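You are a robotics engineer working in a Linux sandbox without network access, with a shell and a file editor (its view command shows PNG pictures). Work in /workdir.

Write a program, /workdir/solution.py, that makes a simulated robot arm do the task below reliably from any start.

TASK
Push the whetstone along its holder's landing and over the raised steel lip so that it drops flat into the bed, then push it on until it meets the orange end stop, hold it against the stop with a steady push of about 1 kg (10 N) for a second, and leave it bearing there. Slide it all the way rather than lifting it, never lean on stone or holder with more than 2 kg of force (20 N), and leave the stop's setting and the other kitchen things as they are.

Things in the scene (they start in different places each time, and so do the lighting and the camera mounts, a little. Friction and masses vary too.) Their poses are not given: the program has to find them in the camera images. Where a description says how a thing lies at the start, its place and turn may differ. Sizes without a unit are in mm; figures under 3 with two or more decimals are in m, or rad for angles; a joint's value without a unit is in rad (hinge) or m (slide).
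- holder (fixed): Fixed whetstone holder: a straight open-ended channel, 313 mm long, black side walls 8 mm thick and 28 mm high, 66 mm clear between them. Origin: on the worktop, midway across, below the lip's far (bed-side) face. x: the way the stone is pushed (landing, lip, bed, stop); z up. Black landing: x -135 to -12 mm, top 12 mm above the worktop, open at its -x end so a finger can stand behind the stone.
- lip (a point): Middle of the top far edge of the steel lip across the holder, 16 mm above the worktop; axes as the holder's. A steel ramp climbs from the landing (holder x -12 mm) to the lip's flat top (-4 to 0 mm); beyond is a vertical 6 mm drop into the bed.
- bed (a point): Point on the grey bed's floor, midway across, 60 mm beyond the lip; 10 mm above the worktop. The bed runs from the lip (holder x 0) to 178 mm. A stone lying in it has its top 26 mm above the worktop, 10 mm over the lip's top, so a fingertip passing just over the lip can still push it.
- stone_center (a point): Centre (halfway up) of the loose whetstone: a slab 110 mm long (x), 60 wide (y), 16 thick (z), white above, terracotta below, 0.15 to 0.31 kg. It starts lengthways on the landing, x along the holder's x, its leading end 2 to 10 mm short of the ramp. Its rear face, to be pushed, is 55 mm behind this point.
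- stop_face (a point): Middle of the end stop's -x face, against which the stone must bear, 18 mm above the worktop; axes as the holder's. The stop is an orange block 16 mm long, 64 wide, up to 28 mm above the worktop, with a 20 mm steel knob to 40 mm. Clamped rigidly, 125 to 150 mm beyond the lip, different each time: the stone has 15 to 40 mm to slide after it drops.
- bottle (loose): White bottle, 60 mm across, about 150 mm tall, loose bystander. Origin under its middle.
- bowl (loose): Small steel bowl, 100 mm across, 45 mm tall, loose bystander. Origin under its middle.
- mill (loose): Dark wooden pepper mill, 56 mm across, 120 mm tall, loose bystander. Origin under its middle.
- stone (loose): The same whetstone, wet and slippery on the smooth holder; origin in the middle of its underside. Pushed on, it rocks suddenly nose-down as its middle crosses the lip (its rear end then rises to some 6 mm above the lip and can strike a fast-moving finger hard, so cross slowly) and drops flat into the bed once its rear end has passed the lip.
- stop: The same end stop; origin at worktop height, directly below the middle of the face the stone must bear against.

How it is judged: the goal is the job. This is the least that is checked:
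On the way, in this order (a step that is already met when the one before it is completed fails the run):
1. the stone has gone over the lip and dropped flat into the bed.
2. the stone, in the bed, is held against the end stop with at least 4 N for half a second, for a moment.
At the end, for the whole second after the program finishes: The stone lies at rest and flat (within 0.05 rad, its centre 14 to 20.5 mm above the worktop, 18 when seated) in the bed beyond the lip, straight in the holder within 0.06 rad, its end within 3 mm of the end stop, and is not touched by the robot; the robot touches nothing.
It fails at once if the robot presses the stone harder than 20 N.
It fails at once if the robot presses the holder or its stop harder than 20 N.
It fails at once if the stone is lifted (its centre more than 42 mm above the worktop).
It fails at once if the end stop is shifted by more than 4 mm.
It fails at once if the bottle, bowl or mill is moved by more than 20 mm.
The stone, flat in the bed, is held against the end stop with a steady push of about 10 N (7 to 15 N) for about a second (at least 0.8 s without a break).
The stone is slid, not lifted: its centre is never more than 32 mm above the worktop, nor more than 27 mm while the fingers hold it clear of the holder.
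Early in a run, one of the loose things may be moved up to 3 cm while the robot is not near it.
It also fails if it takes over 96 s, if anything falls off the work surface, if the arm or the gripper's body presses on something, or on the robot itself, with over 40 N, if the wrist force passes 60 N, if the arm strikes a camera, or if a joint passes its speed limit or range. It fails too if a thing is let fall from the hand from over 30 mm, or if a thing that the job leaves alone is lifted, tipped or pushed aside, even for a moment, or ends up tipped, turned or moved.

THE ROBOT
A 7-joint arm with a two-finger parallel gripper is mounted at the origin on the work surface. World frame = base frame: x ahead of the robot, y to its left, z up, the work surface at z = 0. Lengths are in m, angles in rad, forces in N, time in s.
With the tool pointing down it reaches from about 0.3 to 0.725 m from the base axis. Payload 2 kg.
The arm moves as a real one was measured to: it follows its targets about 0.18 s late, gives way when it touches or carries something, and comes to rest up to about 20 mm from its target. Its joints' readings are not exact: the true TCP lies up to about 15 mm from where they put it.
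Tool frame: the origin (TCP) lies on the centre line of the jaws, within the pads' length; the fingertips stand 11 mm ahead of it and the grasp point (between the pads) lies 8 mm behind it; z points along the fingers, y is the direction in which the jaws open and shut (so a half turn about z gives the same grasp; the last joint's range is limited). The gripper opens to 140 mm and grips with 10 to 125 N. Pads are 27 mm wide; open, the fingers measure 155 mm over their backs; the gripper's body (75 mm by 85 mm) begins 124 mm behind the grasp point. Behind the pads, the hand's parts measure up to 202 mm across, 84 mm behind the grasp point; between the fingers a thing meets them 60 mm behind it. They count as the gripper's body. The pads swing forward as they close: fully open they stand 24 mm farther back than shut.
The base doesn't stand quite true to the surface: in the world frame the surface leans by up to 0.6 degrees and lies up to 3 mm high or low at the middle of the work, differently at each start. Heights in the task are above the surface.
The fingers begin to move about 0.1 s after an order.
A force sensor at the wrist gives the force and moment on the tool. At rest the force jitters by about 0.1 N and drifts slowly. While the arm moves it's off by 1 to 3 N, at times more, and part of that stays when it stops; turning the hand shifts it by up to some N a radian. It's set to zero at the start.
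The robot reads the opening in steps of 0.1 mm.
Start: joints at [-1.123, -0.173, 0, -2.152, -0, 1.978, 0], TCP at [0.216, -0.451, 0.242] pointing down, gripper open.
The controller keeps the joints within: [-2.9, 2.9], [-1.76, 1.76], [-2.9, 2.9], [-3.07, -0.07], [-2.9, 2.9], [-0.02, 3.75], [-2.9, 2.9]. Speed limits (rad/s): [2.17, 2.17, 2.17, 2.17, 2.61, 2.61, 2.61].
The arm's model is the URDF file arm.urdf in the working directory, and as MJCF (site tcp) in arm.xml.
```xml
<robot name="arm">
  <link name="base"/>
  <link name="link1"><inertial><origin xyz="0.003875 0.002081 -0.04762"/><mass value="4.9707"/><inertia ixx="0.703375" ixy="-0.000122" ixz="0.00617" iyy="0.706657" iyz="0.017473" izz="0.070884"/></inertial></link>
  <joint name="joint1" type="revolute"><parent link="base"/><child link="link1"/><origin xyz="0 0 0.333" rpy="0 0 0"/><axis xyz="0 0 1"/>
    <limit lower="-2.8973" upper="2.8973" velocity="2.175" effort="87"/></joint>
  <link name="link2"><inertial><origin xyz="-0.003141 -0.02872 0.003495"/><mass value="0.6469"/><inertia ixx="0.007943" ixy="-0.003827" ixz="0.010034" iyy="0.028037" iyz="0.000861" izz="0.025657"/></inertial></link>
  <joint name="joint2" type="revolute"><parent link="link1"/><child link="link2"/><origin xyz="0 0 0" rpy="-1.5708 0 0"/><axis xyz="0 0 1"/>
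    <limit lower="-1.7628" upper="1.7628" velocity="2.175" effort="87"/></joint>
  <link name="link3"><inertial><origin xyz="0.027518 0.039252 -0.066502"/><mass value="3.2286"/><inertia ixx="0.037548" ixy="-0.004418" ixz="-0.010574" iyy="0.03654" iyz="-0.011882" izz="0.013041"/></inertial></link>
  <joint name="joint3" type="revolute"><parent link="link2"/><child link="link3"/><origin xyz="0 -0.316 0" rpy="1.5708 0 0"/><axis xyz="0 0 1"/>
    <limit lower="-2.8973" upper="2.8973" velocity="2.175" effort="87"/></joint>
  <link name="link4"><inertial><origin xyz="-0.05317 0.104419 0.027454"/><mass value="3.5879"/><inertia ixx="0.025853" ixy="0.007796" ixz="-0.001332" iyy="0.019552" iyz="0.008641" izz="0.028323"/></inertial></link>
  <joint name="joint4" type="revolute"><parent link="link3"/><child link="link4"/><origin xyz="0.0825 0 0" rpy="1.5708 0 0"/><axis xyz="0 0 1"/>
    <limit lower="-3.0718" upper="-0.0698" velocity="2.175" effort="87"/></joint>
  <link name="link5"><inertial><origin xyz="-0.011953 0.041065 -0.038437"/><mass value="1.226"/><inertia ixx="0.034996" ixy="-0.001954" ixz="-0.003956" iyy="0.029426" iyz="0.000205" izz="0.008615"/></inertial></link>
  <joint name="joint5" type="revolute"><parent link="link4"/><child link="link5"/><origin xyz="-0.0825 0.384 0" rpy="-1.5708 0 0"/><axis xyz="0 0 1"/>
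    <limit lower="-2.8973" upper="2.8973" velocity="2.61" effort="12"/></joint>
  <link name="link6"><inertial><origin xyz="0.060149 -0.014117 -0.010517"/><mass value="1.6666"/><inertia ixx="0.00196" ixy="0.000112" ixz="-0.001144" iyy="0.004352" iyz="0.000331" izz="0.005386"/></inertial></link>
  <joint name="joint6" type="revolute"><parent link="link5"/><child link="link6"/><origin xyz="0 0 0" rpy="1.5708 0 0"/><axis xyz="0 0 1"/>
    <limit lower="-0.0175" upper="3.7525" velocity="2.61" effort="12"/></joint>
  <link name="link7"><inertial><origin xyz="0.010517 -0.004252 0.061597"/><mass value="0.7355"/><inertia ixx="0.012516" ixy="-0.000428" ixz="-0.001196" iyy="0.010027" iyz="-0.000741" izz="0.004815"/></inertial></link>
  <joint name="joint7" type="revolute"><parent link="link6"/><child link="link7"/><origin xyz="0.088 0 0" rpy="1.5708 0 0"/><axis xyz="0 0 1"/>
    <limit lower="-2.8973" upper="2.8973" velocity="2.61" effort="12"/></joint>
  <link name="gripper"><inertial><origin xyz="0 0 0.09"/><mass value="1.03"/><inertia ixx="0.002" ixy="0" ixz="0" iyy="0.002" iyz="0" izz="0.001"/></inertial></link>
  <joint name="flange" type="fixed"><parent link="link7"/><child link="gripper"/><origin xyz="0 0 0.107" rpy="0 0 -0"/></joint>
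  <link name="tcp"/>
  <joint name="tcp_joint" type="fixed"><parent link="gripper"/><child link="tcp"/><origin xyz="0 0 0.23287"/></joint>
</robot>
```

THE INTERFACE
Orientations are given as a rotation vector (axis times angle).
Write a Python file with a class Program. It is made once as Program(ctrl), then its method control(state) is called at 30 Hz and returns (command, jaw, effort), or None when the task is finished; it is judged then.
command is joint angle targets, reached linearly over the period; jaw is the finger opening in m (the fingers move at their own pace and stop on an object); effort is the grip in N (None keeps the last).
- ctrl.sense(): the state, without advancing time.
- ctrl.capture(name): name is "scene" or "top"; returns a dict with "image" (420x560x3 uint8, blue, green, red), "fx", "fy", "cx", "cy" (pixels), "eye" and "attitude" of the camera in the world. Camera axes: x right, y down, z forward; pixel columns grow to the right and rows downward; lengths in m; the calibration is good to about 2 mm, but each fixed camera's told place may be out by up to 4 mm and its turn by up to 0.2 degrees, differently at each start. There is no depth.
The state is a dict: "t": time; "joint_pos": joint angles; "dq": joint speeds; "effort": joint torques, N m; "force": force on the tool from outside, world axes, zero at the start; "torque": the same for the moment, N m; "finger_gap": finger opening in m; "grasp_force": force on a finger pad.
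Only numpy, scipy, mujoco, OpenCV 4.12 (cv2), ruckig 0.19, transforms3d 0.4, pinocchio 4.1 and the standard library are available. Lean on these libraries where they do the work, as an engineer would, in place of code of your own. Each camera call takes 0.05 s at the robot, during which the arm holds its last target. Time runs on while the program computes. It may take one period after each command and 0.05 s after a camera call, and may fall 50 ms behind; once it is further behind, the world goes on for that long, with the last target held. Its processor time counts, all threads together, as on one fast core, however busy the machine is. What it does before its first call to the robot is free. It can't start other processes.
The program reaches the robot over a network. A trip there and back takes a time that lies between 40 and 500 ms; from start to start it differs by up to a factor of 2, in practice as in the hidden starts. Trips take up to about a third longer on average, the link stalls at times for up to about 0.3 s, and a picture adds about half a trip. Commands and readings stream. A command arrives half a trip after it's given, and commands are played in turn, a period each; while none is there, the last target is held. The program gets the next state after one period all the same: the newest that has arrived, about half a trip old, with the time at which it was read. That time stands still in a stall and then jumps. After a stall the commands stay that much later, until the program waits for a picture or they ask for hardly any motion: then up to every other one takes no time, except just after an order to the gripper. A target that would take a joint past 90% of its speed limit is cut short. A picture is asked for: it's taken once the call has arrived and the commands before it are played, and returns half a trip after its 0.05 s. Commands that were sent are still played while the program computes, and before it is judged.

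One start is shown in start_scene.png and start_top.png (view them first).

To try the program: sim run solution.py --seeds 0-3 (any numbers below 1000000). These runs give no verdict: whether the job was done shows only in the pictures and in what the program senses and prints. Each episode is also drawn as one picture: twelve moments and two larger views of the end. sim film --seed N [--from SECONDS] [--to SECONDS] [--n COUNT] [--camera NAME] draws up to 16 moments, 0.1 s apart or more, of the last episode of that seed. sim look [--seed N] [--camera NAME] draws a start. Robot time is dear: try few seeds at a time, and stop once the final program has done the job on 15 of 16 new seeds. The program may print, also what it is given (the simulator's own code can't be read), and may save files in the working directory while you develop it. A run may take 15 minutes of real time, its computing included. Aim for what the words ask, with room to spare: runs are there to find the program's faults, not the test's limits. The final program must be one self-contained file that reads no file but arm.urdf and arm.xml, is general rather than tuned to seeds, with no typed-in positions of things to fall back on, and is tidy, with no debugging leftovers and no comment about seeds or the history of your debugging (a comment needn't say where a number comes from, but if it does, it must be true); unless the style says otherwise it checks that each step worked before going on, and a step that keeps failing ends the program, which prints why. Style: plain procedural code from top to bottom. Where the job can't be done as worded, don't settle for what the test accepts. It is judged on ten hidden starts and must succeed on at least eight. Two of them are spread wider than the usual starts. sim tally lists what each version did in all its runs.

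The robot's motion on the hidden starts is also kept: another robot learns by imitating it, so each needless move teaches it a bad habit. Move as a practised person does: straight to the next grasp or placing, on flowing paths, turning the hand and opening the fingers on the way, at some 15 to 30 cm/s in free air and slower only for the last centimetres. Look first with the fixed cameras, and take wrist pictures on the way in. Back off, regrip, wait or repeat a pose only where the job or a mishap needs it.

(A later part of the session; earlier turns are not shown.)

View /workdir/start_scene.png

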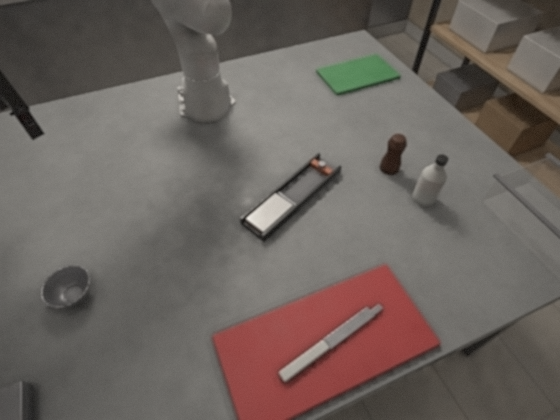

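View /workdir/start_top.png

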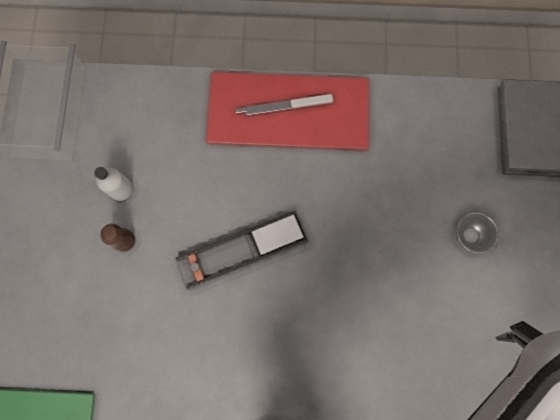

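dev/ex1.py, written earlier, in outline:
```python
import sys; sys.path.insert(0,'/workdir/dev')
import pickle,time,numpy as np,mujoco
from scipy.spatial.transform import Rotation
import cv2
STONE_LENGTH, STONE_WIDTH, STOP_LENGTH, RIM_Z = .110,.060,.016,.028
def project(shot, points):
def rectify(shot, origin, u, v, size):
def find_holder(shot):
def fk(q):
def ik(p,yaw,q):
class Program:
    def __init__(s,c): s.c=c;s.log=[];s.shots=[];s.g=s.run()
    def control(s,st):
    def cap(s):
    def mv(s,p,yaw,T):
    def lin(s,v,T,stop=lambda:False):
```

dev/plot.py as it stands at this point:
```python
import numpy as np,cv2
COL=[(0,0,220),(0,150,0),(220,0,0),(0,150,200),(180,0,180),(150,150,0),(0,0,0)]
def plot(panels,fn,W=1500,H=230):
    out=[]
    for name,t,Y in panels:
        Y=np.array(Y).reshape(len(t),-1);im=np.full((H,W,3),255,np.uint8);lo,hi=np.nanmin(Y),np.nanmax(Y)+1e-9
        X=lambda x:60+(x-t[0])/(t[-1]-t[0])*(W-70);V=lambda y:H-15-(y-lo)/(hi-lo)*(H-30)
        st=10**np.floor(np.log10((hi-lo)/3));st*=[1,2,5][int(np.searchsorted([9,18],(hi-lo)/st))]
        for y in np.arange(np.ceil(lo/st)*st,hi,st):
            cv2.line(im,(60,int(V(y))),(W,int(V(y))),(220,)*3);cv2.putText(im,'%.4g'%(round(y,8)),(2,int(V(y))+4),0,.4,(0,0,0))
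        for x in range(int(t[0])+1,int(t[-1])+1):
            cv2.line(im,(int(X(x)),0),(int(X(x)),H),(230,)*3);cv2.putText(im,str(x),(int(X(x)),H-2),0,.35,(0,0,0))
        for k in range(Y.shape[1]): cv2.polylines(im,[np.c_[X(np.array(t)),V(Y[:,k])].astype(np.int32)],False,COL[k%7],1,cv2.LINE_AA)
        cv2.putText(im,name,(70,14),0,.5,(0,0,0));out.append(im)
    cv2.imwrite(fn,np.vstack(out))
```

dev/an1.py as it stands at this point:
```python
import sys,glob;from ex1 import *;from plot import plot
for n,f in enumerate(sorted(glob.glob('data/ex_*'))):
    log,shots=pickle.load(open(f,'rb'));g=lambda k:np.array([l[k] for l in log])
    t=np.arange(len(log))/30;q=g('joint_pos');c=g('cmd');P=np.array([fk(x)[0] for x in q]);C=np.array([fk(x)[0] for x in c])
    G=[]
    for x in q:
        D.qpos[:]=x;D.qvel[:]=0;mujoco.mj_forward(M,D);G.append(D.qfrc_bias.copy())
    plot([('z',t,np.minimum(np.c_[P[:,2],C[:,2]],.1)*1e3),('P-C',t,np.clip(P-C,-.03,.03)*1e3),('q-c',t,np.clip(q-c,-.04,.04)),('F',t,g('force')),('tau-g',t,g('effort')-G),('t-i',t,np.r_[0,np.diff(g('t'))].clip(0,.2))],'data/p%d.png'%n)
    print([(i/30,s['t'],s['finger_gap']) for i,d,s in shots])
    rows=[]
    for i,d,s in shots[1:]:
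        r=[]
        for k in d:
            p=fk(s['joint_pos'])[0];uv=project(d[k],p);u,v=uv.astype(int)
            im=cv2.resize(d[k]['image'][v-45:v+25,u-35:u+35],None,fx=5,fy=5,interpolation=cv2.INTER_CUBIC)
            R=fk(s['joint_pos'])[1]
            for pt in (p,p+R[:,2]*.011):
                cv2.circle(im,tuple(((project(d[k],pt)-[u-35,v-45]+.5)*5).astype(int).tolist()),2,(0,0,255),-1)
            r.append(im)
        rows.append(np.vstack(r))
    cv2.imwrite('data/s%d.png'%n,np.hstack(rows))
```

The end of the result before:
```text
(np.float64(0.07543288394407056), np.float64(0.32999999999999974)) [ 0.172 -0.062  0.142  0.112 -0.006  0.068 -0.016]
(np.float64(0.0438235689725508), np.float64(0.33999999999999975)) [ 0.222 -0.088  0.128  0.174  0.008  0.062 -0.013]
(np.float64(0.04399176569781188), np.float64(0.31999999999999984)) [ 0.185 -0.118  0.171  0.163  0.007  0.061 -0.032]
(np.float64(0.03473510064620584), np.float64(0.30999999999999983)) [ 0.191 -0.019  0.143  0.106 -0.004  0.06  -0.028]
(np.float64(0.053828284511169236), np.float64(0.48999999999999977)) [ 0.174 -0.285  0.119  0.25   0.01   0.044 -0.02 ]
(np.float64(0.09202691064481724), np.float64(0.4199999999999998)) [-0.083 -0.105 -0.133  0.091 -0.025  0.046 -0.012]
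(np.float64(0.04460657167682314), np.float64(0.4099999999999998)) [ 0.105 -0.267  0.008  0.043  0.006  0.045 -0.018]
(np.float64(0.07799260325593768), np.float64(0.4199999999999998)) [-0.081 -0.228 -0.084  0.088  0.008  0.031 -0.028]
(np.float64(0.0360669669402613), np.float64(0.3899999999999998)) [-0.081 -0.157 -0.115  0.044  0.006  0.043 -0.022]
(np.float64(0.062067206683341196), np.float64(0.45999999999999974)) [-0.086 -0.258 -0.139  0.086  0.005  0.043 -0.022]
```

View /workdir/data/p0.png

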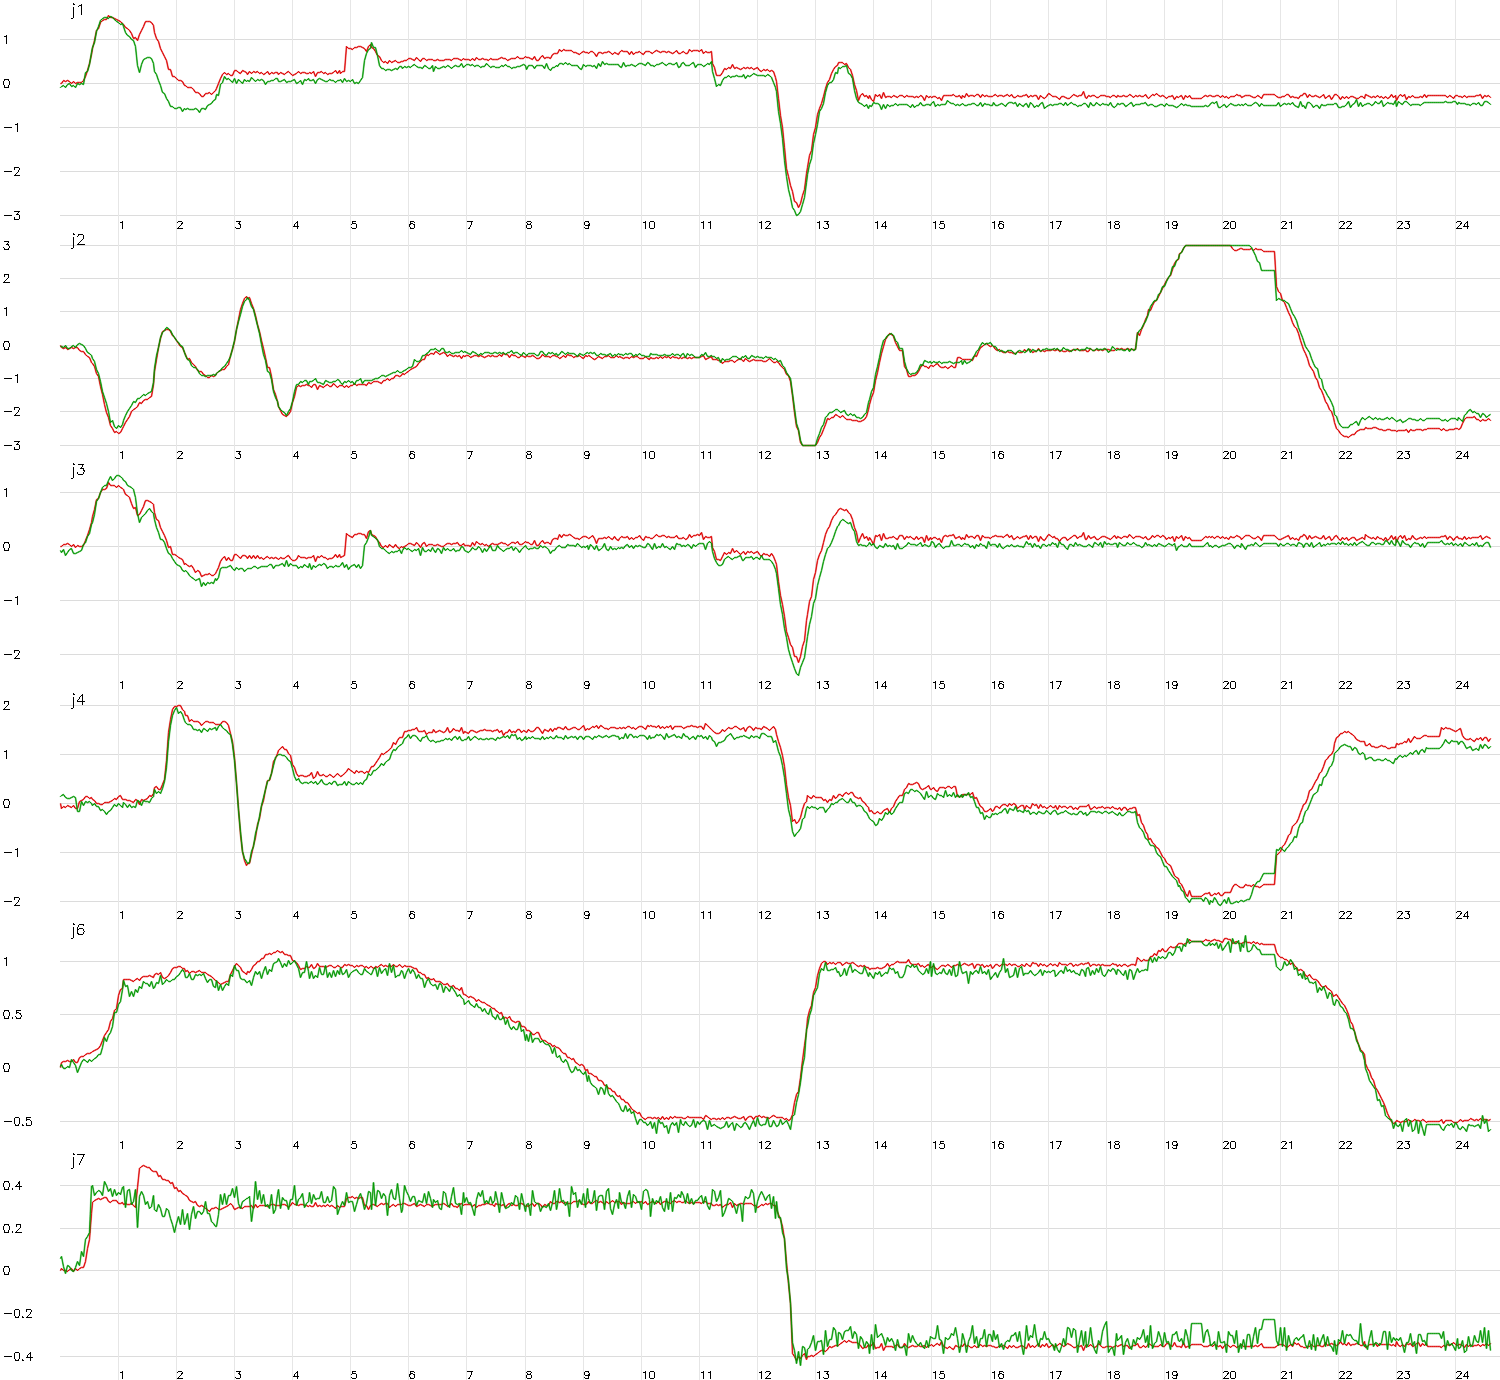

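```bash
cd /workdir; cat > solution.py <<'E'
"""Slide a whetstone over its holder's lip into the bed and press it against the end stop.

The shut fingers are the pusher. They touch the worktop behind the holder once: that gives
the height they need to pass over the lip, and a picture taken there gives their true place.
"""
from collections import deque
from types import SimpleNamespace

import cv2
import mujoco
import numpy as np
from scipy.interpolate import BPoly
from scipy.spatial.transform import Rotation

DT = 1 / 30
UP = np.array([0.0, 0.0, 1.0])
TRIES = 3

# The things, in m.
STONE_LENGTH, STONE_WIDTH = 0.110, 0.060
STOP_LENGTH = 0.016
RIM_HEIGHT = 0.028          # top of the stop, and of the stone on the landing
SEATED_TOP = 0.026          # top of the stone in the bed
STONE_TO_LIP = 0.073        # from the stone's centre at the start
TIP_AHEAD = 0.011           # fingertips ahead of the TCP
PAD_HALF = 0.0135

# The job.
STAND_OFF = 0.050           # from the stone's rear face back to the spot that is touched
PUSH_HEIGHT = 0.0195        # fingertips above the lip (16 mm), below the seated stone's top
TRAVEL_SPEED, TOUCH_SPEED = 0.17, 0.018
LANDING_SPEED, CROSSING_SPEED, MEETING_SPEED = 0.040, 0.018, 0.012
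CONTACT_FORCE, PRESS_FORCE = 3.5, 10.0
GRIP = 60.0

# The arm's servo: springs and dampers at the joints and at the flange, and the joints' friction.
JOINT_SPRING = np.diag([40.0, 30, 50, 25, 35, 25, 10])
FLANGE_SPRING = np.diag([400.0, 400, 400, 15, 15, 15])
JOINT_DAMPER = np.diag([4.0, 6, 5, 5, 3, 2, 1])
FLANGE_DAMPER = np.diag([37.0, 37, 37, 2, 2, 2])
FRICTION = np.array([0.45, 1.08, 0, 0.72, 0, 0.72, 0.33])
SAG = np.array([0.05, -1.33, 0, 0.75, 0, 0.18, 0])
MOVING_JOINTS = [0, 1, 3, 4, 5, 6]

MODEL = mujoco.MjModel.from_xml_path("arm.xml")
DATA = mujoco.MjData(MODEL)


class StepFailed(Exception):
    """A step of the job did not work."""


# ---------------------------------------------------------------- pictures

def project(shot, points):
    """Pixels at which world points appear."""
    local = (points - shot["eye"]) @ Rotation.from_rotvec(shot["attitude"]).as_matrix()
    return local[..., :2] / local[..., 2:] * [shot["fx"], shot["fy"]] + [shot["cx"], shot["cy"]]


def plan_view(shot, centre, along, half_size, pitch):
    """The picture as it falls on the level plane through centre; columns run along, rows to its left."""
    half = np.round(np.array(half_size) / pitch).astype(int)
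    corners = np.array([[-1, -1], [1, -1], [1, 1], [-1, 1]]) * half
    seen = project(shot, centre + pitch * corners @ np.array([along, np.cross(UP, along)]))
    warp = cv2.getPerspectiveTransform(np.float32(seen), np.float32(corners + half))
    return cv2.warpPerspective(shot["image"], warp, (2 * half + 1).tolist())


def best_match(picture, template):
    """Shift from the picture's middle, in pixels, at which the template fits best, and its score."""
    scores = cv2.matchTemplate(np.float32(picture), np.float32(template), cv2.TM_CCORR)
    _, score, _, place = cv2.minMaxLoc(scores)
    return np.array(place) - (np.array(scores.shape[::-1]) - 1) / 2, score


def find_stone_and_stop(shot):
    """Middles of the tops of a stone-sized bright slab and of an orange block in line with it, or None."""
    pitch, middle, half_size = 0.002, np.array([0.5, 0.0, RIM_HEIGHT]), np.array([0.36, 0.5])
    plan = plan_view(shot, middle, [1, 0, 0], half_size, pitch)
    corner = middle[:2] - half_size
    blue, green, red = cv2.split(np.float32(plan))
    orange = (red > 1.17 * green) & (green > 1.1 * blue) & (red > blue + 35)
    orange = corner + pitch * np.argwhere(orange)[:, ::-1]
    white = cv2.GaussianBlur(plan.min(axis=2), (0, 0), 0.7)
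    found, least_misfit = None, 0.02
    for level in range(60, 250, 10):
        for outline in cv2.findContours(np.uint8(white > level), cv2.RETR_LIST, cv2.CHAIN_APPROX_SIMPLE)[0]:
            area = cv2.contourArea(outline) * pitch ** 2
            if not 0.75 < area / (STONE_LENGTH * STONE_WIDTH) < 1.25:
                continue
            centre, sides, angle = cv2.minAreaRect(outline)
            length, width = max(sides) * pitch, min(sides) * pitch
            misfit = abs(length - STONE_LENGTH) + abs(width - STONE_WIDTH) + width - area / length
            if misfit > least_misfit:
                continue
            stone = corner + pitch * np.array(centre)
            angle = np.radians(angle + 90 * (sides[1] > sides[0]))
            for heading in (angle, angle + np.pi):
                axes = Rotation.from_euler("z", heading).as_matrix()[:2, :2]
                spots = (orange - stone) @ axes
                spots = spots[(np.abs(spots - [0.22, 0]) < [0.055, 0.05]).all(axis=1)]
                if len(spots) * pitch ** 2 > 3e-4:
                    stop = stone + axes @ np.percentile(spots, [4, 96], axis=0).mean(axis=0)
                    found, least_misfit = (np.r_[stone, RIM_HEIGHT], np.r_[stop, RIM_HEIGHT]), misfit
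    return found


def locate_stone(shot, guess, along, reach):
    """Middle of the stone's top, sought within reach of guess, or None if its edges don't stand out."""
    pitch, band = 0.001, 5
    inner = np.array([STONE_LENGTH, STONE_WIDTH]) / 2
    columns, rows = np.round(2 * inner / pitch).astype(int) + 1
    top = np.pad(np.ones((rows, columns)), band)
    core = np.pad(np.ones((rows - 2 * band, columns - 2 * band)), 2 * band)
    template = (top - core) / (top - core).sum() - (1 - top) / (1 - top).sum()
    plan = plan_view(shot, guess, along, inner + band * pitch + reach, pitch)
    shift, contrast = best_match(np.log(plan.min(axis=2) + 10.0), template)
    print('DBG stone', shift, contrast)
    if contrast < 0.2:
        return None
    return guess + pitch * shift @ np.array([along, np.cross(UP, along)])


def hand_outline(shot, tip, axes, sections, centre, half_size, pitch):
    """Mask, in the plan view about centre, of a shape given as (height, half length, half width) sections."""
    corners = np.array([[i * x, j * y, -h] for h, x, y in sections for i in (-1, 1) for j in (-1, 1)])
    rays = tip + corners @ axes.T - shot["eye"]
    on_plane = shot["eye"] + rays * (centre[2] - shot["eye"][2]) / rays[:, 2:]
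    pixels = np.round((on_plane - centre)[:, :2] / pitch + half_size).astype(np.int32)
    mask = np.zeros((2 * half_size + 1, 2 * half_size + 1), np.uint8)
    return cv2.fillConvexPoly(mask, cv2.convexHull(pixels), 1)
E
cat > dev/v2.py <<'E'
import sys,glob,pickle;sys.path.insert(0,'.');from solution import *
import ex1
np.set_printoptions(precision=4,suppress=True,linewidth=170)
for f in sorted(glob.glob('data/cap_*')):
    d=pickle.load(open(f,'rb'))
    r={k:find_stone_and_stop(d[k]) for k in d};print(r)
    s,p=r['top'];a=(p-s)/np.linalg.norm(p-s);print(locate_stone(d['scene'],s,a,.02))
rows=[]
for f in sorted(glob.glob('data/ex_*')):
    log,shots=pickle.load(open(f,'rb'));r=[]
    for i,d,s in shots[1:]:
        p,R,_=ex1.fk(s['joint_pos']);tip=p+R[:,2]*.011-[0,0,.006]
        im=plan_view(d['scene'],tip,[1,0,0],(.08,.08),.001);im=cv2.convertScaleAbs(im,alpha=1.7);im=cv2.resize(im,None,fx=2,fy=2)
        for sec in ([(0,.0135,.008),(.065,.0135,.008)],[(.025,.0135,.008),(.025,.0135,.014),(.09,.0135,.05)]):
            m=hand_outline(d['scene'],tip,R,sec,tip,160,.0005)
            cv2.drawContours(im,cv2.findContours(m,0,1)[0],-1,(0,0,255))
        r.append(im)
    rows.append(np.hstack(r))
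cv2.imwrite('data/a.png',np.vstack(rows))
E
python dev/v2.py
```

View /workdir/data/a.png

```text
{'scene': (array([ 0.4802, -0.0461,  0.028 ]), array([0.5553, 0.1509, 0.028 ])), 'top': (array([ 0.4839, -0.0482,  0.028 ]), array([0.5612, 0.1492, 0.028 ]))}
DBG stone [1. 4.] 0.612043559551239
[ 0.4806 -0.0458  0.028 ]
{'scene': (array([ 0.4998, -0.0477,  0.028 ]), array([0.4821, 0.1762, 0.028 ])), 'top': (array([ 0.4968, -0.0494,  0.028 ]), array([0.4794, 0.1771, 0.028 ]))}
DBG stone [ 1. -3.] 0.5800214409828186
[ 0.4997 -0.0482  0.028 ]
{'scene': None, 'top': (array([ 0.5695, -0.0516,  0.028 ]), array([0.4833, 0.1511, 0.028 ]))}
DBG stone [-10.  -2.] 0.6011061072349548
[ 0.5752 -0.06    0.028 ]
{'scene': (array([ 0.5426, -0.0488,  0.028 ]), array([0.636 , 0.1476, 0.028 ])), 'top': (array([ 0.5535, -0.0494,  0.028 ]), array([0.6473, 0.1469, 0.028 ]))}
DBG stone [-5. 10.] 0.5040696859359741
[ 0.5424 -0.0496  0.028 ]
{'scene': (array([0.4785, 0.0619, 0.028 ]), array([0.5168, 0.2672, 0.028 ])), 'top': (array([0.4778, 0.0635, 0.028 ]), array([0.5187, 0.2687, 0.028 ]))}
DBG stone [-2. -1.] 0.5452946424484253
[0.4784 0.0613 0.028 ]
{'scene': (array([0.5376, 0.0448, 0.028 ]), array([0.6216, 0.2572, 0.028 ])), 'top': (array([0.5411, 0.0428, 0.028 ]), array([0.6247, 0.2523, 0.028 ]))}
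DBG stone [2. 4.] 0.4160924553871155
[0.5381 0.0462 0.028 ]
```

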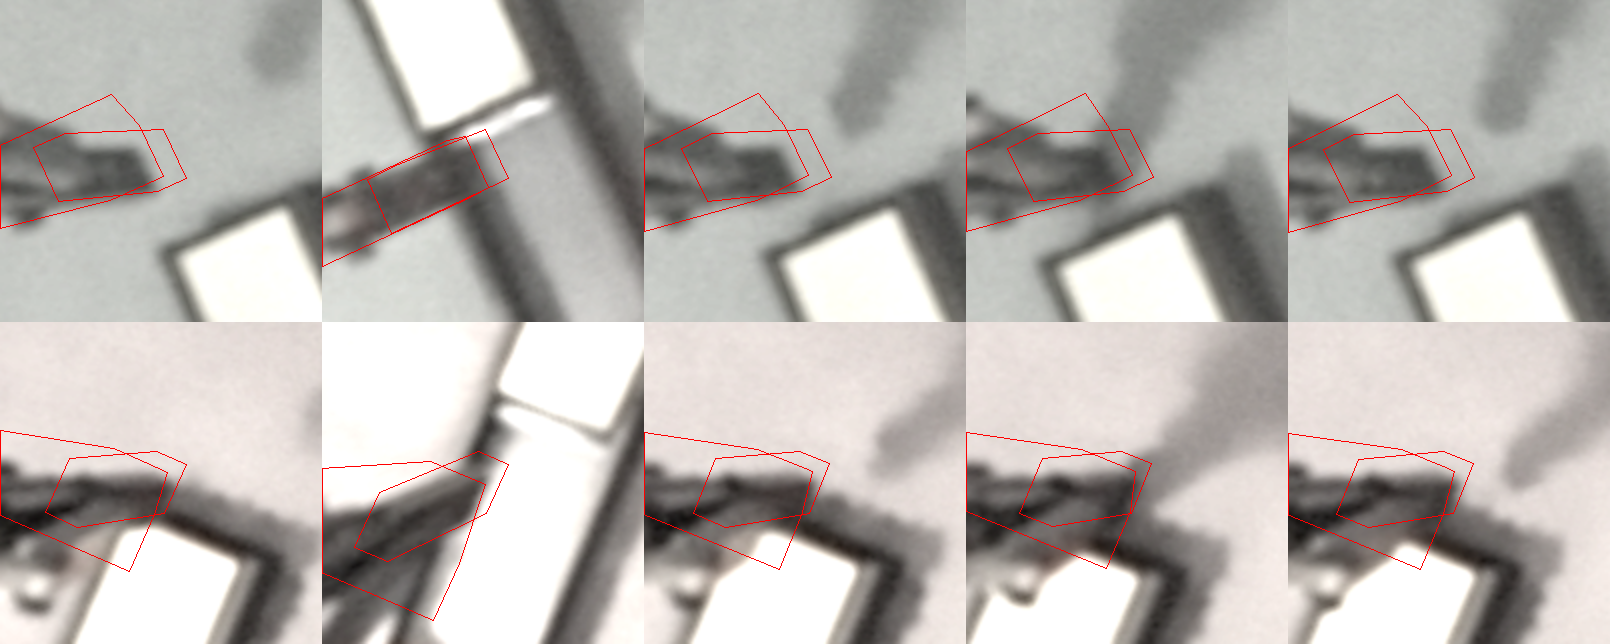

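```bash
cd /workdir; python - <<'E'
s=open('solution.py').read()
s=s[:s.index('def hand_outline')].replace("    print('DBG stone', shift, contrast)\n","")
s+='''def locate_fingertips(shot, before, guess, axes):
    """Where the fingertips stand on the worktop, from what has darkened since the picture before, or None."""
    pitch, half, band, reach = 0.001, 32, 5, 0.030
    corners = np.array([[i * PAD_HALF, j * y, -h] for h, y in FINGER_PROFILE for i in (-1, 1) for j in (-1, 1)])
    rays = guess + corners @ axes.T - shot["eye"]
    outline = shot["eye"] + rays * (guess[2] - shot["eye"][2]) / rays[:, 2:]
    outline = np.int32(np.round((outline - guess)[:, :2] / pitch + half))
    inside = cv2.fillConvexPoly(np.zeros((2 * half + 1,) * 2, np.uint8), cv2.convexHull(outline), 1)
    disc = cv2.getStructuringElement(cv2.MORPH_ELLIPSE, (2 * band + 1,) * 2)
    near = cv2.circle(np.zeros_like(inside), (half, half), half, 1, -1)
    inner, outer = (inside - cv2.erode(inside, disc)) * near, (cv2.dilate(inside, disc) - inside) * near
    template = inner / inner.sum() - outer / outer.sum()
    then, now = (plan_view(s, guess, [1, 0, 0], [half * pitch + reach] * 2, pitch).mean(axis=2) + 10
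                 for s in (before, shot))
    shift, contrast = best_match(np.clip(np.log(then / now), 0, 1), template)
    if contrast < 0.12:
        return None
    return guess + pitch * np.r_[shift, 0]


# ---------------------------------------------------------------- the arm

def kinematics(joints):
    """Fingertip place, tool axes, and the Jacobians of the fingertips and of the flange."""
    DATA.qpos[:] = joints
    mujoco.mj_kinematics(MODEL, DATA)
    mujoco.mj_comPos(MODEL, DATA)
    axes = DATA.site("tcp").xmat.reshape(3, 3).copy()
    tip = DATA.site("tcp").xpos + TIP_AHEAD * axes[:, 2]
    at_tip, at_flange = np.zeros((2, 6, 7))
    mujoco.mj_jac(MODEL, DATA, at_tip[:3], at_tip[3:], tip, MODEL.body("gripper").id)
    mujoco.mj_jacBody(MODEL, DATA, at_flange[:3], at_flange[3:], MODEL.body("gripper").id)
    return tip, axes, at_tip, at_flange


def solve_joints(tip, yaw, joints):
    """Joint angles, close to the given ones, that put the fingertips at tip pointing down."""
    wanted = Rotation.from_euler("xz", [np.pi, yaw]).as_matrix()
    joints = joints.copy()
    for _ in range(2):
        place, axes, jacobian, _ = kinematics(joints)
        error = np.r_[tip - place, Rotation.from_matrix(wanted @ axes.T).as_rotvec()]
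        joints[MOVING_JOINTS] += np.linalg.solve(jacobian[:, MOVING_JOINTS], error)
    return joints


def take_state(arm, state):
    """Note the newest readings."""
    arm.time, arm.force = state["t"], np.array(state["force"])
    arm.gap = state["finger_gap"]
    arm.tip, arm.axes, _, _ = kinematics(state["joint_pos"])
    arm.history.append((arm.time, arm.tip, arm.force))


def recent_force(arm, count=3):
    """Median of the last few force readings."""
    return np.median([force for _, _, force in arm.history[-count:]], axis=0)


def step(arm, goal, push=(0, 0, 0), trimmed=None):
    """One period: aim the fingertips at goal and have them exert push.

    The arm is soft, so its target is set beyond the wanted angles by what the servo needs
    against friction, damping, sag and the push. In the directions that the matrix trimmed
    picks out, the remaining distance from the path is integrated away.
    """
    joints = solve_joints(goal, arm.yaw, arm.joints)
    speed = (joints - arm.joints) / DT
    arm.joints, arm.goal = joints, np.array(goal)
    arm.trail.append(arm.goal)
    if trimmed is not None:
        misses = np.array(arm.trail) - arm.tip
        miss = misses[np.argmin(np.linalg.norm(misses, axis=1))]
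        arm.trim = np.clip(arm.trim + TRIM_RATE * DT * trimmed @ miss, -0.012, 0.012)
    arm.sliding += np.minimum(np.abs(speed) / 0.01, 0.3) * (np.sign(speed) - arm.sliding)
    arm.sag += 0.05 * (SAG - arm.sag)
    _, _, at_tip, at_flange = kinematics(joints)
    spring = JOINT_SPRING + at_flange.T @ FLANGE_SPRING @ at_flange
    damper = JOINT_DAMPER + at_flange.T @ FLANGE_DAMPER @ at_flange
    torque = FRICTION * arm.sliding + arm.sag + damper @ speed + at_tip[:3].T @ push
    target = joints + np.linalg.solve(spring, torque)
    target[MOVING_JOINTS] += np.linalg.solve(at_tip[:, MOVING_JOINTS], np.r_[arm.trim, 0, 0, 0])
    take_state(arm, (yield target, 0.0, GRIP))


def ticks(duration):
    """Times of the periods that fill duration."""
    count = int(np.ceil(duration / DT))
    return np.arange(1, count + 1) * duration / count


def curve(*knots):
    """Smooth curve in time through (time, place, velocity) knots; it stays at its ends outside them."""
    times = [time for time, _, _ in knots]
    spline = BPoly.from_derivatives(times, [[place, velocity, 0 * place] for _, place, velocity in knots])
    return lambda time: spline(np.clip(time, times[0], times[-1]))


def move(arm, *knots):
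    """Go from rest through (time, place, velocity) knots."""
    for goal in curve((0, arm.goal, np.zeros(3)), *knots)(ticks(knots[-1][0])):
        yield from step(arm, goal)


def wait(arm, duration):
    """Hold the present goal."""
    for _ in ticks(duration):
        yield from step(arm, arm.goal)


def look(arm, camera):
    """Take a picture and bring the readings up to date."""
    shot = arm.ctrl.capture(camera)
    take_state(arm, arm.ctrl.sense())
    return shot


# ---------------------------------------------------------------- the steps of the job

def survey(arm):
    """Find the stone, the stop and the line between them, all as the scene camera places them."""
    for _ in range(TRIES):
        top, scene = look(arm, "top"), look(arm, "scene")
        found = find_stone_and_stop(top) or find_stone_and_stop(scene)
        if found is None:
            continue
        span = np.linalg.norm(found[1] - found[0])
        along = (found[1] - found[0]) / span
        stone = locate_stone(scene, found[0], along, 0.022)
        if stone is not None:
            return SimpleNamespace(picture=scene, stone=stone, along=along,
                                   travel=span - (STOP_LENGTH + STONE_LENGTH) / 2)
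    raise StepFailed("the stone and the end stop were not found in the pictures")


def approach(arm, spot, along):
    """Swing over the kitchen things and come down towards spot, turning the pads' edges to the stone."""
    start, start_yaw = arm.goal, arm.yaw
    turn = (np.arctan2(along[1], along[0]) - start_yaw + np.pi / 2) % np.pi - np.pi / 2
    last_joint = arm.joints[6] + np.arctan2(spot[1], spot[0]) - arm.joints[0] - turn
    if abs(last_joint) > 2.4:
        turn += np.copysign(np.pi, last_joint)
    across = max(np.linalg.norm((spot - start)[:2]) / TRAVEL_SPEED, 1.5)
    duration = across + 0.8
    share = curve((0, 0.0, 0.0), (across, 1.0, 0.0))
    height = curve((0.45 * across, start[2], 0.0), (duration, 0.022, -TOUCH_SPEED))
    for time in ticks(duration):
        arm.yaw = start_yaw + share(time) * turn
        yield from step(arm, np.r_[(start + share(time) * (spot - start))[:2], height(time)])


def touch_worktop(arm):
    """Sink until the fingertips rest on the worktop."""
    free = recent_force(arm, 15)
    while arm.goal[2] > -0.035:
        yield from step(arm, arm.goal - TOUCH_SPEED * DT * UP)
        sunk = arm.history[-4][1][2] - arm.tip[2]
        if (recent_force(arm) - free)[2] > 2.5 and sunk < TOUCH_SPEED * DT:
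            break
    else:
        raise StepFailed("the fingers did not meet the worktop")
    if arm.tip[2] > 0.022:
        raise StepFailed("something stands where the fingers should reach the worktop")
    if arm.gap > 0.004:
        raise StepFailed("the fingers did not shut")
    for height in np.linspace(arm.goal[2], arm.tip[2] - 0.002, 5):
        arm.sliding_before = arm.sliding.copy()
        yield from step(arm, np.r_[arm.goal[:2], height])
        arm.sliding = arm.sliding_before


def find_push_line(arm, job):
    """Fingertip place, in the arm's own readings, that lies on the worktop just behind the stone."""
    for _ in range(TRIES):
        shot = look(arm, "scene")
        seen = locate_fingertips(shot, job.picture, arm.tip * [1, 1, 0], arm.axes)
        if seen is not None:
            return job.stone * [1, 1, 0] - (STONE_LENGTH / 2 + PAD_HALF) * job.along + arm.tip - seen
    raise StepFailed("the fingertips were not found in the picture")


def slide(arm, job, origin):
    """Push along the line through origin until something resists or the stop is overdue.

    Returns the force reading of the free slide and whether something resisted.
    """
    places = [STONE_TO_LIP - 0.035, STONE_TO_LIP - 0.015, job.travel - 0.015, job.travel - 0.006]
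    speeds = [LANDING_SPEED, CROSSING_SPEED, CROSSING_SPEED, MEETING_SPEED]
    sideways = np.eye(3) - np.outer(job.along, job.along)
    distance, speed = (arm.goal - origin) @ job.along, LANDING_SPEED
    free = recent_force(arm, 20)
    while (arm.tip - origin) @ job.along < job.travel + 0.015:
        speed = np.interp(distance, places, speeds)
        distance += speed * DT
        yield from step(arm, origin + distance * job.along, trimmed=sideways)
        load = recent_force(arm, 5) - free
        advance = (arm.tip - arm.history[-7][1]) @ job.along
        if -load @ job.along > CONTACT_FORCE and advance < 2 * speed * DT or np.linalg.norm(load) > 12:
            return np.median([force for _, _, force in arm.history[-75:-30]], axis=0), True
    return free, False


def press(arm, job, free):
    """Bear on the stone with PRESS_FORCE for about a second and ease off; returns how long it was held."""
    first, since = len(arm.history), None
    push = 0.0
    for time in ticks(6.0):
        load = (free - recent_force(arm)) @ job.along
        if time < 0.5:
            push += 5.0 * DT / 0.5
        elif time > 1.1:
            push += 0.8 * DT * (PRESS_FORCE - load)
        since = (since or arm.time) if 8 < load < 13 else None
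        if since and arm.time - since > 0.8 or load > 16:
            break
        yield from step(arm, arm.goal, push * job.along)
    for share in np.linspace(1, 0, 10):
        yield from step(arm, arm.goal, share * push * job.along)


def do_job(arm):
    """The whole job, one command a period."""
    job = survey(arm)
    along = job.along
    yield from approach(arm, job.stone - (STONE_LENGTH / 2 + STAND_OFF) * along, along)
    yield from touch_worktop(arm)
    origin = find_push_line(arm, job) + PUSH_HEIGHT * UP
    arm.dbg = (job, origin)
    yield from move(arm, (1.2, origin - 0.012 * along, LANDING_SPEED * along))
    free, resisted = yield from slide(arm, job, origin)
    print(resisted, (arm.tip - origin) @ along - job.travel, free)
    yield from press(arm, job, free)
    here = arm.tip
    yield from move(arm, (0.7, here - 0.012 * along + 0.002 * UP, -0.03 * along + 0.02 * UP),
                    (1.8, here - 0.05 * along + 0.10 * UP, np.zeros(3)))
    seated = job.stone + job.travel * along + (SEATED_TOP - RIM_HEIGHT) * UP
    print(locate_stone(look(arm, "scene"), seated, along, 0.02) - seated)


class Program:
    def __init__(self, ctrl):
        state = ctrl.sense()
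        self.arm = arm = SimpleNamespace(
            ctrl=ctrl, history=[], trail=deque(maxlen=40), joints=np.array(state["joint_pos"]),
            trim=np.zeros(3), sliding=np.zeros(7), sag=np.zeros(7))
        take_state(arm, state)
        arm.goal, arm.yaw = arm.tip, np.arctan2(arm.axes[1, 0], arm.axes[0, 0])
        self.commands, self.started = do_job(arm), False

    def control(self, state):
        try:
            command = self.commands.send(state if self.started else None)
        except StopIteration:
            return None
        except StepFailed as failure:
            print("Stopped:", failure)
            return None
        self.started = True
        return command
'''
s=s.replace("PAD_HALF = 0.0135\n","PAD_HALF = 0.0135\nFINGER_PROFILE = [(0.0, 0.0075), (0.065, 0.012)]   # shut fingers: height above the tips, half thickness\n")
s=s.replace("MOVING_JOINTS = [0, 1, 3, 4, 5, 6]\n","MOVING_JOINTS = [0, 1, 3, 4, 5, 6]\nTRIM_RATE = 0.8             # 1/s\n")
open('solution.py','w').write(s)
E
cat > dev/tail.py <<'E'

import pickle as _p, time as _t
_P=Program
class _C:
    def __init__(s,c,o): s.c=c;s.o=o
    def sense(s): return s.c.sense()
    def capture(s,k):
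        d=s.c.capture(k);s.o.shots.append((len(s.o.log),k,d,s.c.sense()));return d
class Program:
    def __init__(s,c): s.log=[];s.shots=[];s.p=_P(_C(c,s))
    def control(s,st):
        r=s.p.control(st);a=s.p.arm
        if r is None:
            fn='/workdir/data/run_%d.pkl'%(_t.time()*1000);print(fn)
            _p.dump((s.log,s.shots,_DBG),open(fn,'wb'))
        else: s.log.append(dict(st,cmd=r[0],goal=a.goal,tip=a.tip,trim=a.trim))
        return r
_DBG={}
_f=find_push_line
def find_push_line(arm,job):
    o=_f(arm,job);_DBG.update(job=vars(job),origin=o,touch=arm.tip)
    print('origin offset mm',np.round(1e3*(o-job.stone*[1,1,0]+.0685*job.along),1),'stone',job.stone.round(3),'along',job.along.round(2),'travel',round(job.travel,4));return o
E
cat > dev/an.py <<'E'
import sys,glob,pickle;sys.path.insert(0,'.');from solution import *;from plot import plot
fs=sorted(glob.glob('data/run_*'))[-int(sys.argv[1]):];crops=[]
for n,f in enumerate(fs):
    log,shots,dbg=pickle.load(open(f,'rb'));g=lambda k:np.array([l[k] for l in log])
    a=dbg['job']['along'];B=np.array([a,np.cross(UP,a),UP]).T;o=dbg['origin']
    t=g('t');P=(g('tip')-o)@B*1e3;G=(g('goal')-o)@B*1e3;F=g('force')@B
    tilt=np.array([(B.T@kinematics(q)[1][:,2])[:2] for q in g('joint_pos')])
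    v=np.linalg.norm(np.gradient(G,axis=0),axis=1)*30
    plot([(f+' x',t,np.c_[P[:,0],G[:,0]].clip(-60,200)),('y',t,np.c_[P[:,1],G[:,1]].clip(-12,12)),('z',t,np.c_[P[:,2],G[:,2]].clip(-10,30)),('F',t,F),('tilt',t,tilt),('trim',t,g('trim')@B*1e3)],'data/p%d.png'%n,H=200)
    m=(P[:,0]>55)&(P[:,0]<dbg['job']['travel']*1e3-8)&(np.arange(len(t))<np.argmin(F[:,0]))&(t>shots[2][3]['t'])
    fx=-F[:,0];inb=(fx>7)&(fx<15);idx=np.nonzero(inb&(P[:,0]>100))[0]
    print(n,f[-12:],'T %.1f z %.1f..%.1f y %.1f..%.1f peakFx %.1f peakFz %.1f hold %.2f mean %.1f stop err %.1f'%(t[-1],P[m,2].min(),P[m,2].max(),P[m,1].min(),P[m,1].max(),fx.max(),F[:,2].max(),np.ptp(t[idx]) if len(idx) else 0,fx[idx].mean(),P[:,0].max()-dbg['job']['travel']*1e3))
    i,k,d,s=shots[2];tip,R,_,_=kinematics(s['joint_pos']);gs=tip*[1,1,0];seen=locate_fingertips(d,shots[1][2],gs,R)
    im=cv2.resize(cv2.convertScaleAbs(plan_view(d,gs,[1,0,0],(.06,.06),.001),alpha=1.6),None,fx=3,fy=3)
    for x,y in((-1,-1),(1,-1),(1,1),(-1,1)):
        c=seen+R@[x*.0135,y*.0075,0];cv2.circle(im,tuple((((c-gs)[:2]*1e3+60.5)*3).astype(int).tolist()),2,(0,0,255),-1)
    e=dbg['job']['stone']+dbg['job']['travel']*a-[0,0,.002]
    im2=cv2.resize(plan_view(shots[-1][2],e,a,(.09,.06),.001),None,fx=2,fy=2);im2=cv2.copyMakeBorder(im2,0,0,0,363-im2.shape[1],0)
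    crops.append(np.vstack([im,im2]))
while len(crops)%4 and len(crops)>4: crops.append(crops[0]*0)
cv2.imwrite('data/a.png',np.vstack([np.hstack(crops[i:i+4]) for i in range(0,len(crops),4)]))
E
cat solution.py dev/tail.py > dev/logged.py; sim run dev/logged.py --seeds 0-1; python dev/an.py 2
```

View /workdir/data/p0.png

View /workdir/data/p1.png

View /workdir/data/a.png

```text
seed 0: ran (20.81 s)
  peaks (forces smoothed over 0.04 s; joint_speed as a share of its limit): {'wrist_N': 9.93, 'joint_speed': 0.52}
  printed:
    origin offset mm [16.  -7.   6.8] stone [ 0.542 -0.05   0.028] along [0.43 0.9  0.  ] travel 0.1546
    True -0.0009191162464159686 [-0.23977078 -0.85036728 -0.26207684]
    [ 0.00137452 -0.00176372  0.        ]
    /workdir/data/run_1799217263434.pkl
seed 1: ran (22.82 s)
  peaks (forces smoothed over 0.04 s; joint_speed as a share of its limit): {'wrist_N': 10.49, 'joint_speed': 0.28}
  printed:
    origin offset mm [  5.  -11.    5.4] stone [ 0.575 -0.06   0.028] along [-0.39  0.92  0.  ] travel 0.1573
    True 0.007690173225993302 [ 0.33307826 -0.59364182 -0.51784947]
    [0.00092029 0.00039124 0.        ]
    /workdir/data/run_1799217265094.pkl
seed 0 drawn, picture: /workdir/pics/film_10_0.png
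seed 1 drawn, picture: /workdir/pics/film_10_1.png
2 run
0 17263434.pkl T 19.0 z 18.2..20.1 y -0.2..0.3 peakFx 9.8 peakFz 7.0 hold 1.57 mean 9.0 stop err 0.2
1 17265094.pkl T 20.9 z 18.0..21.5 y -0.8..0.9 peakFx 10.2 peakFz 11.5 hold 1.65 mean 9.3 stop err 8.2
```

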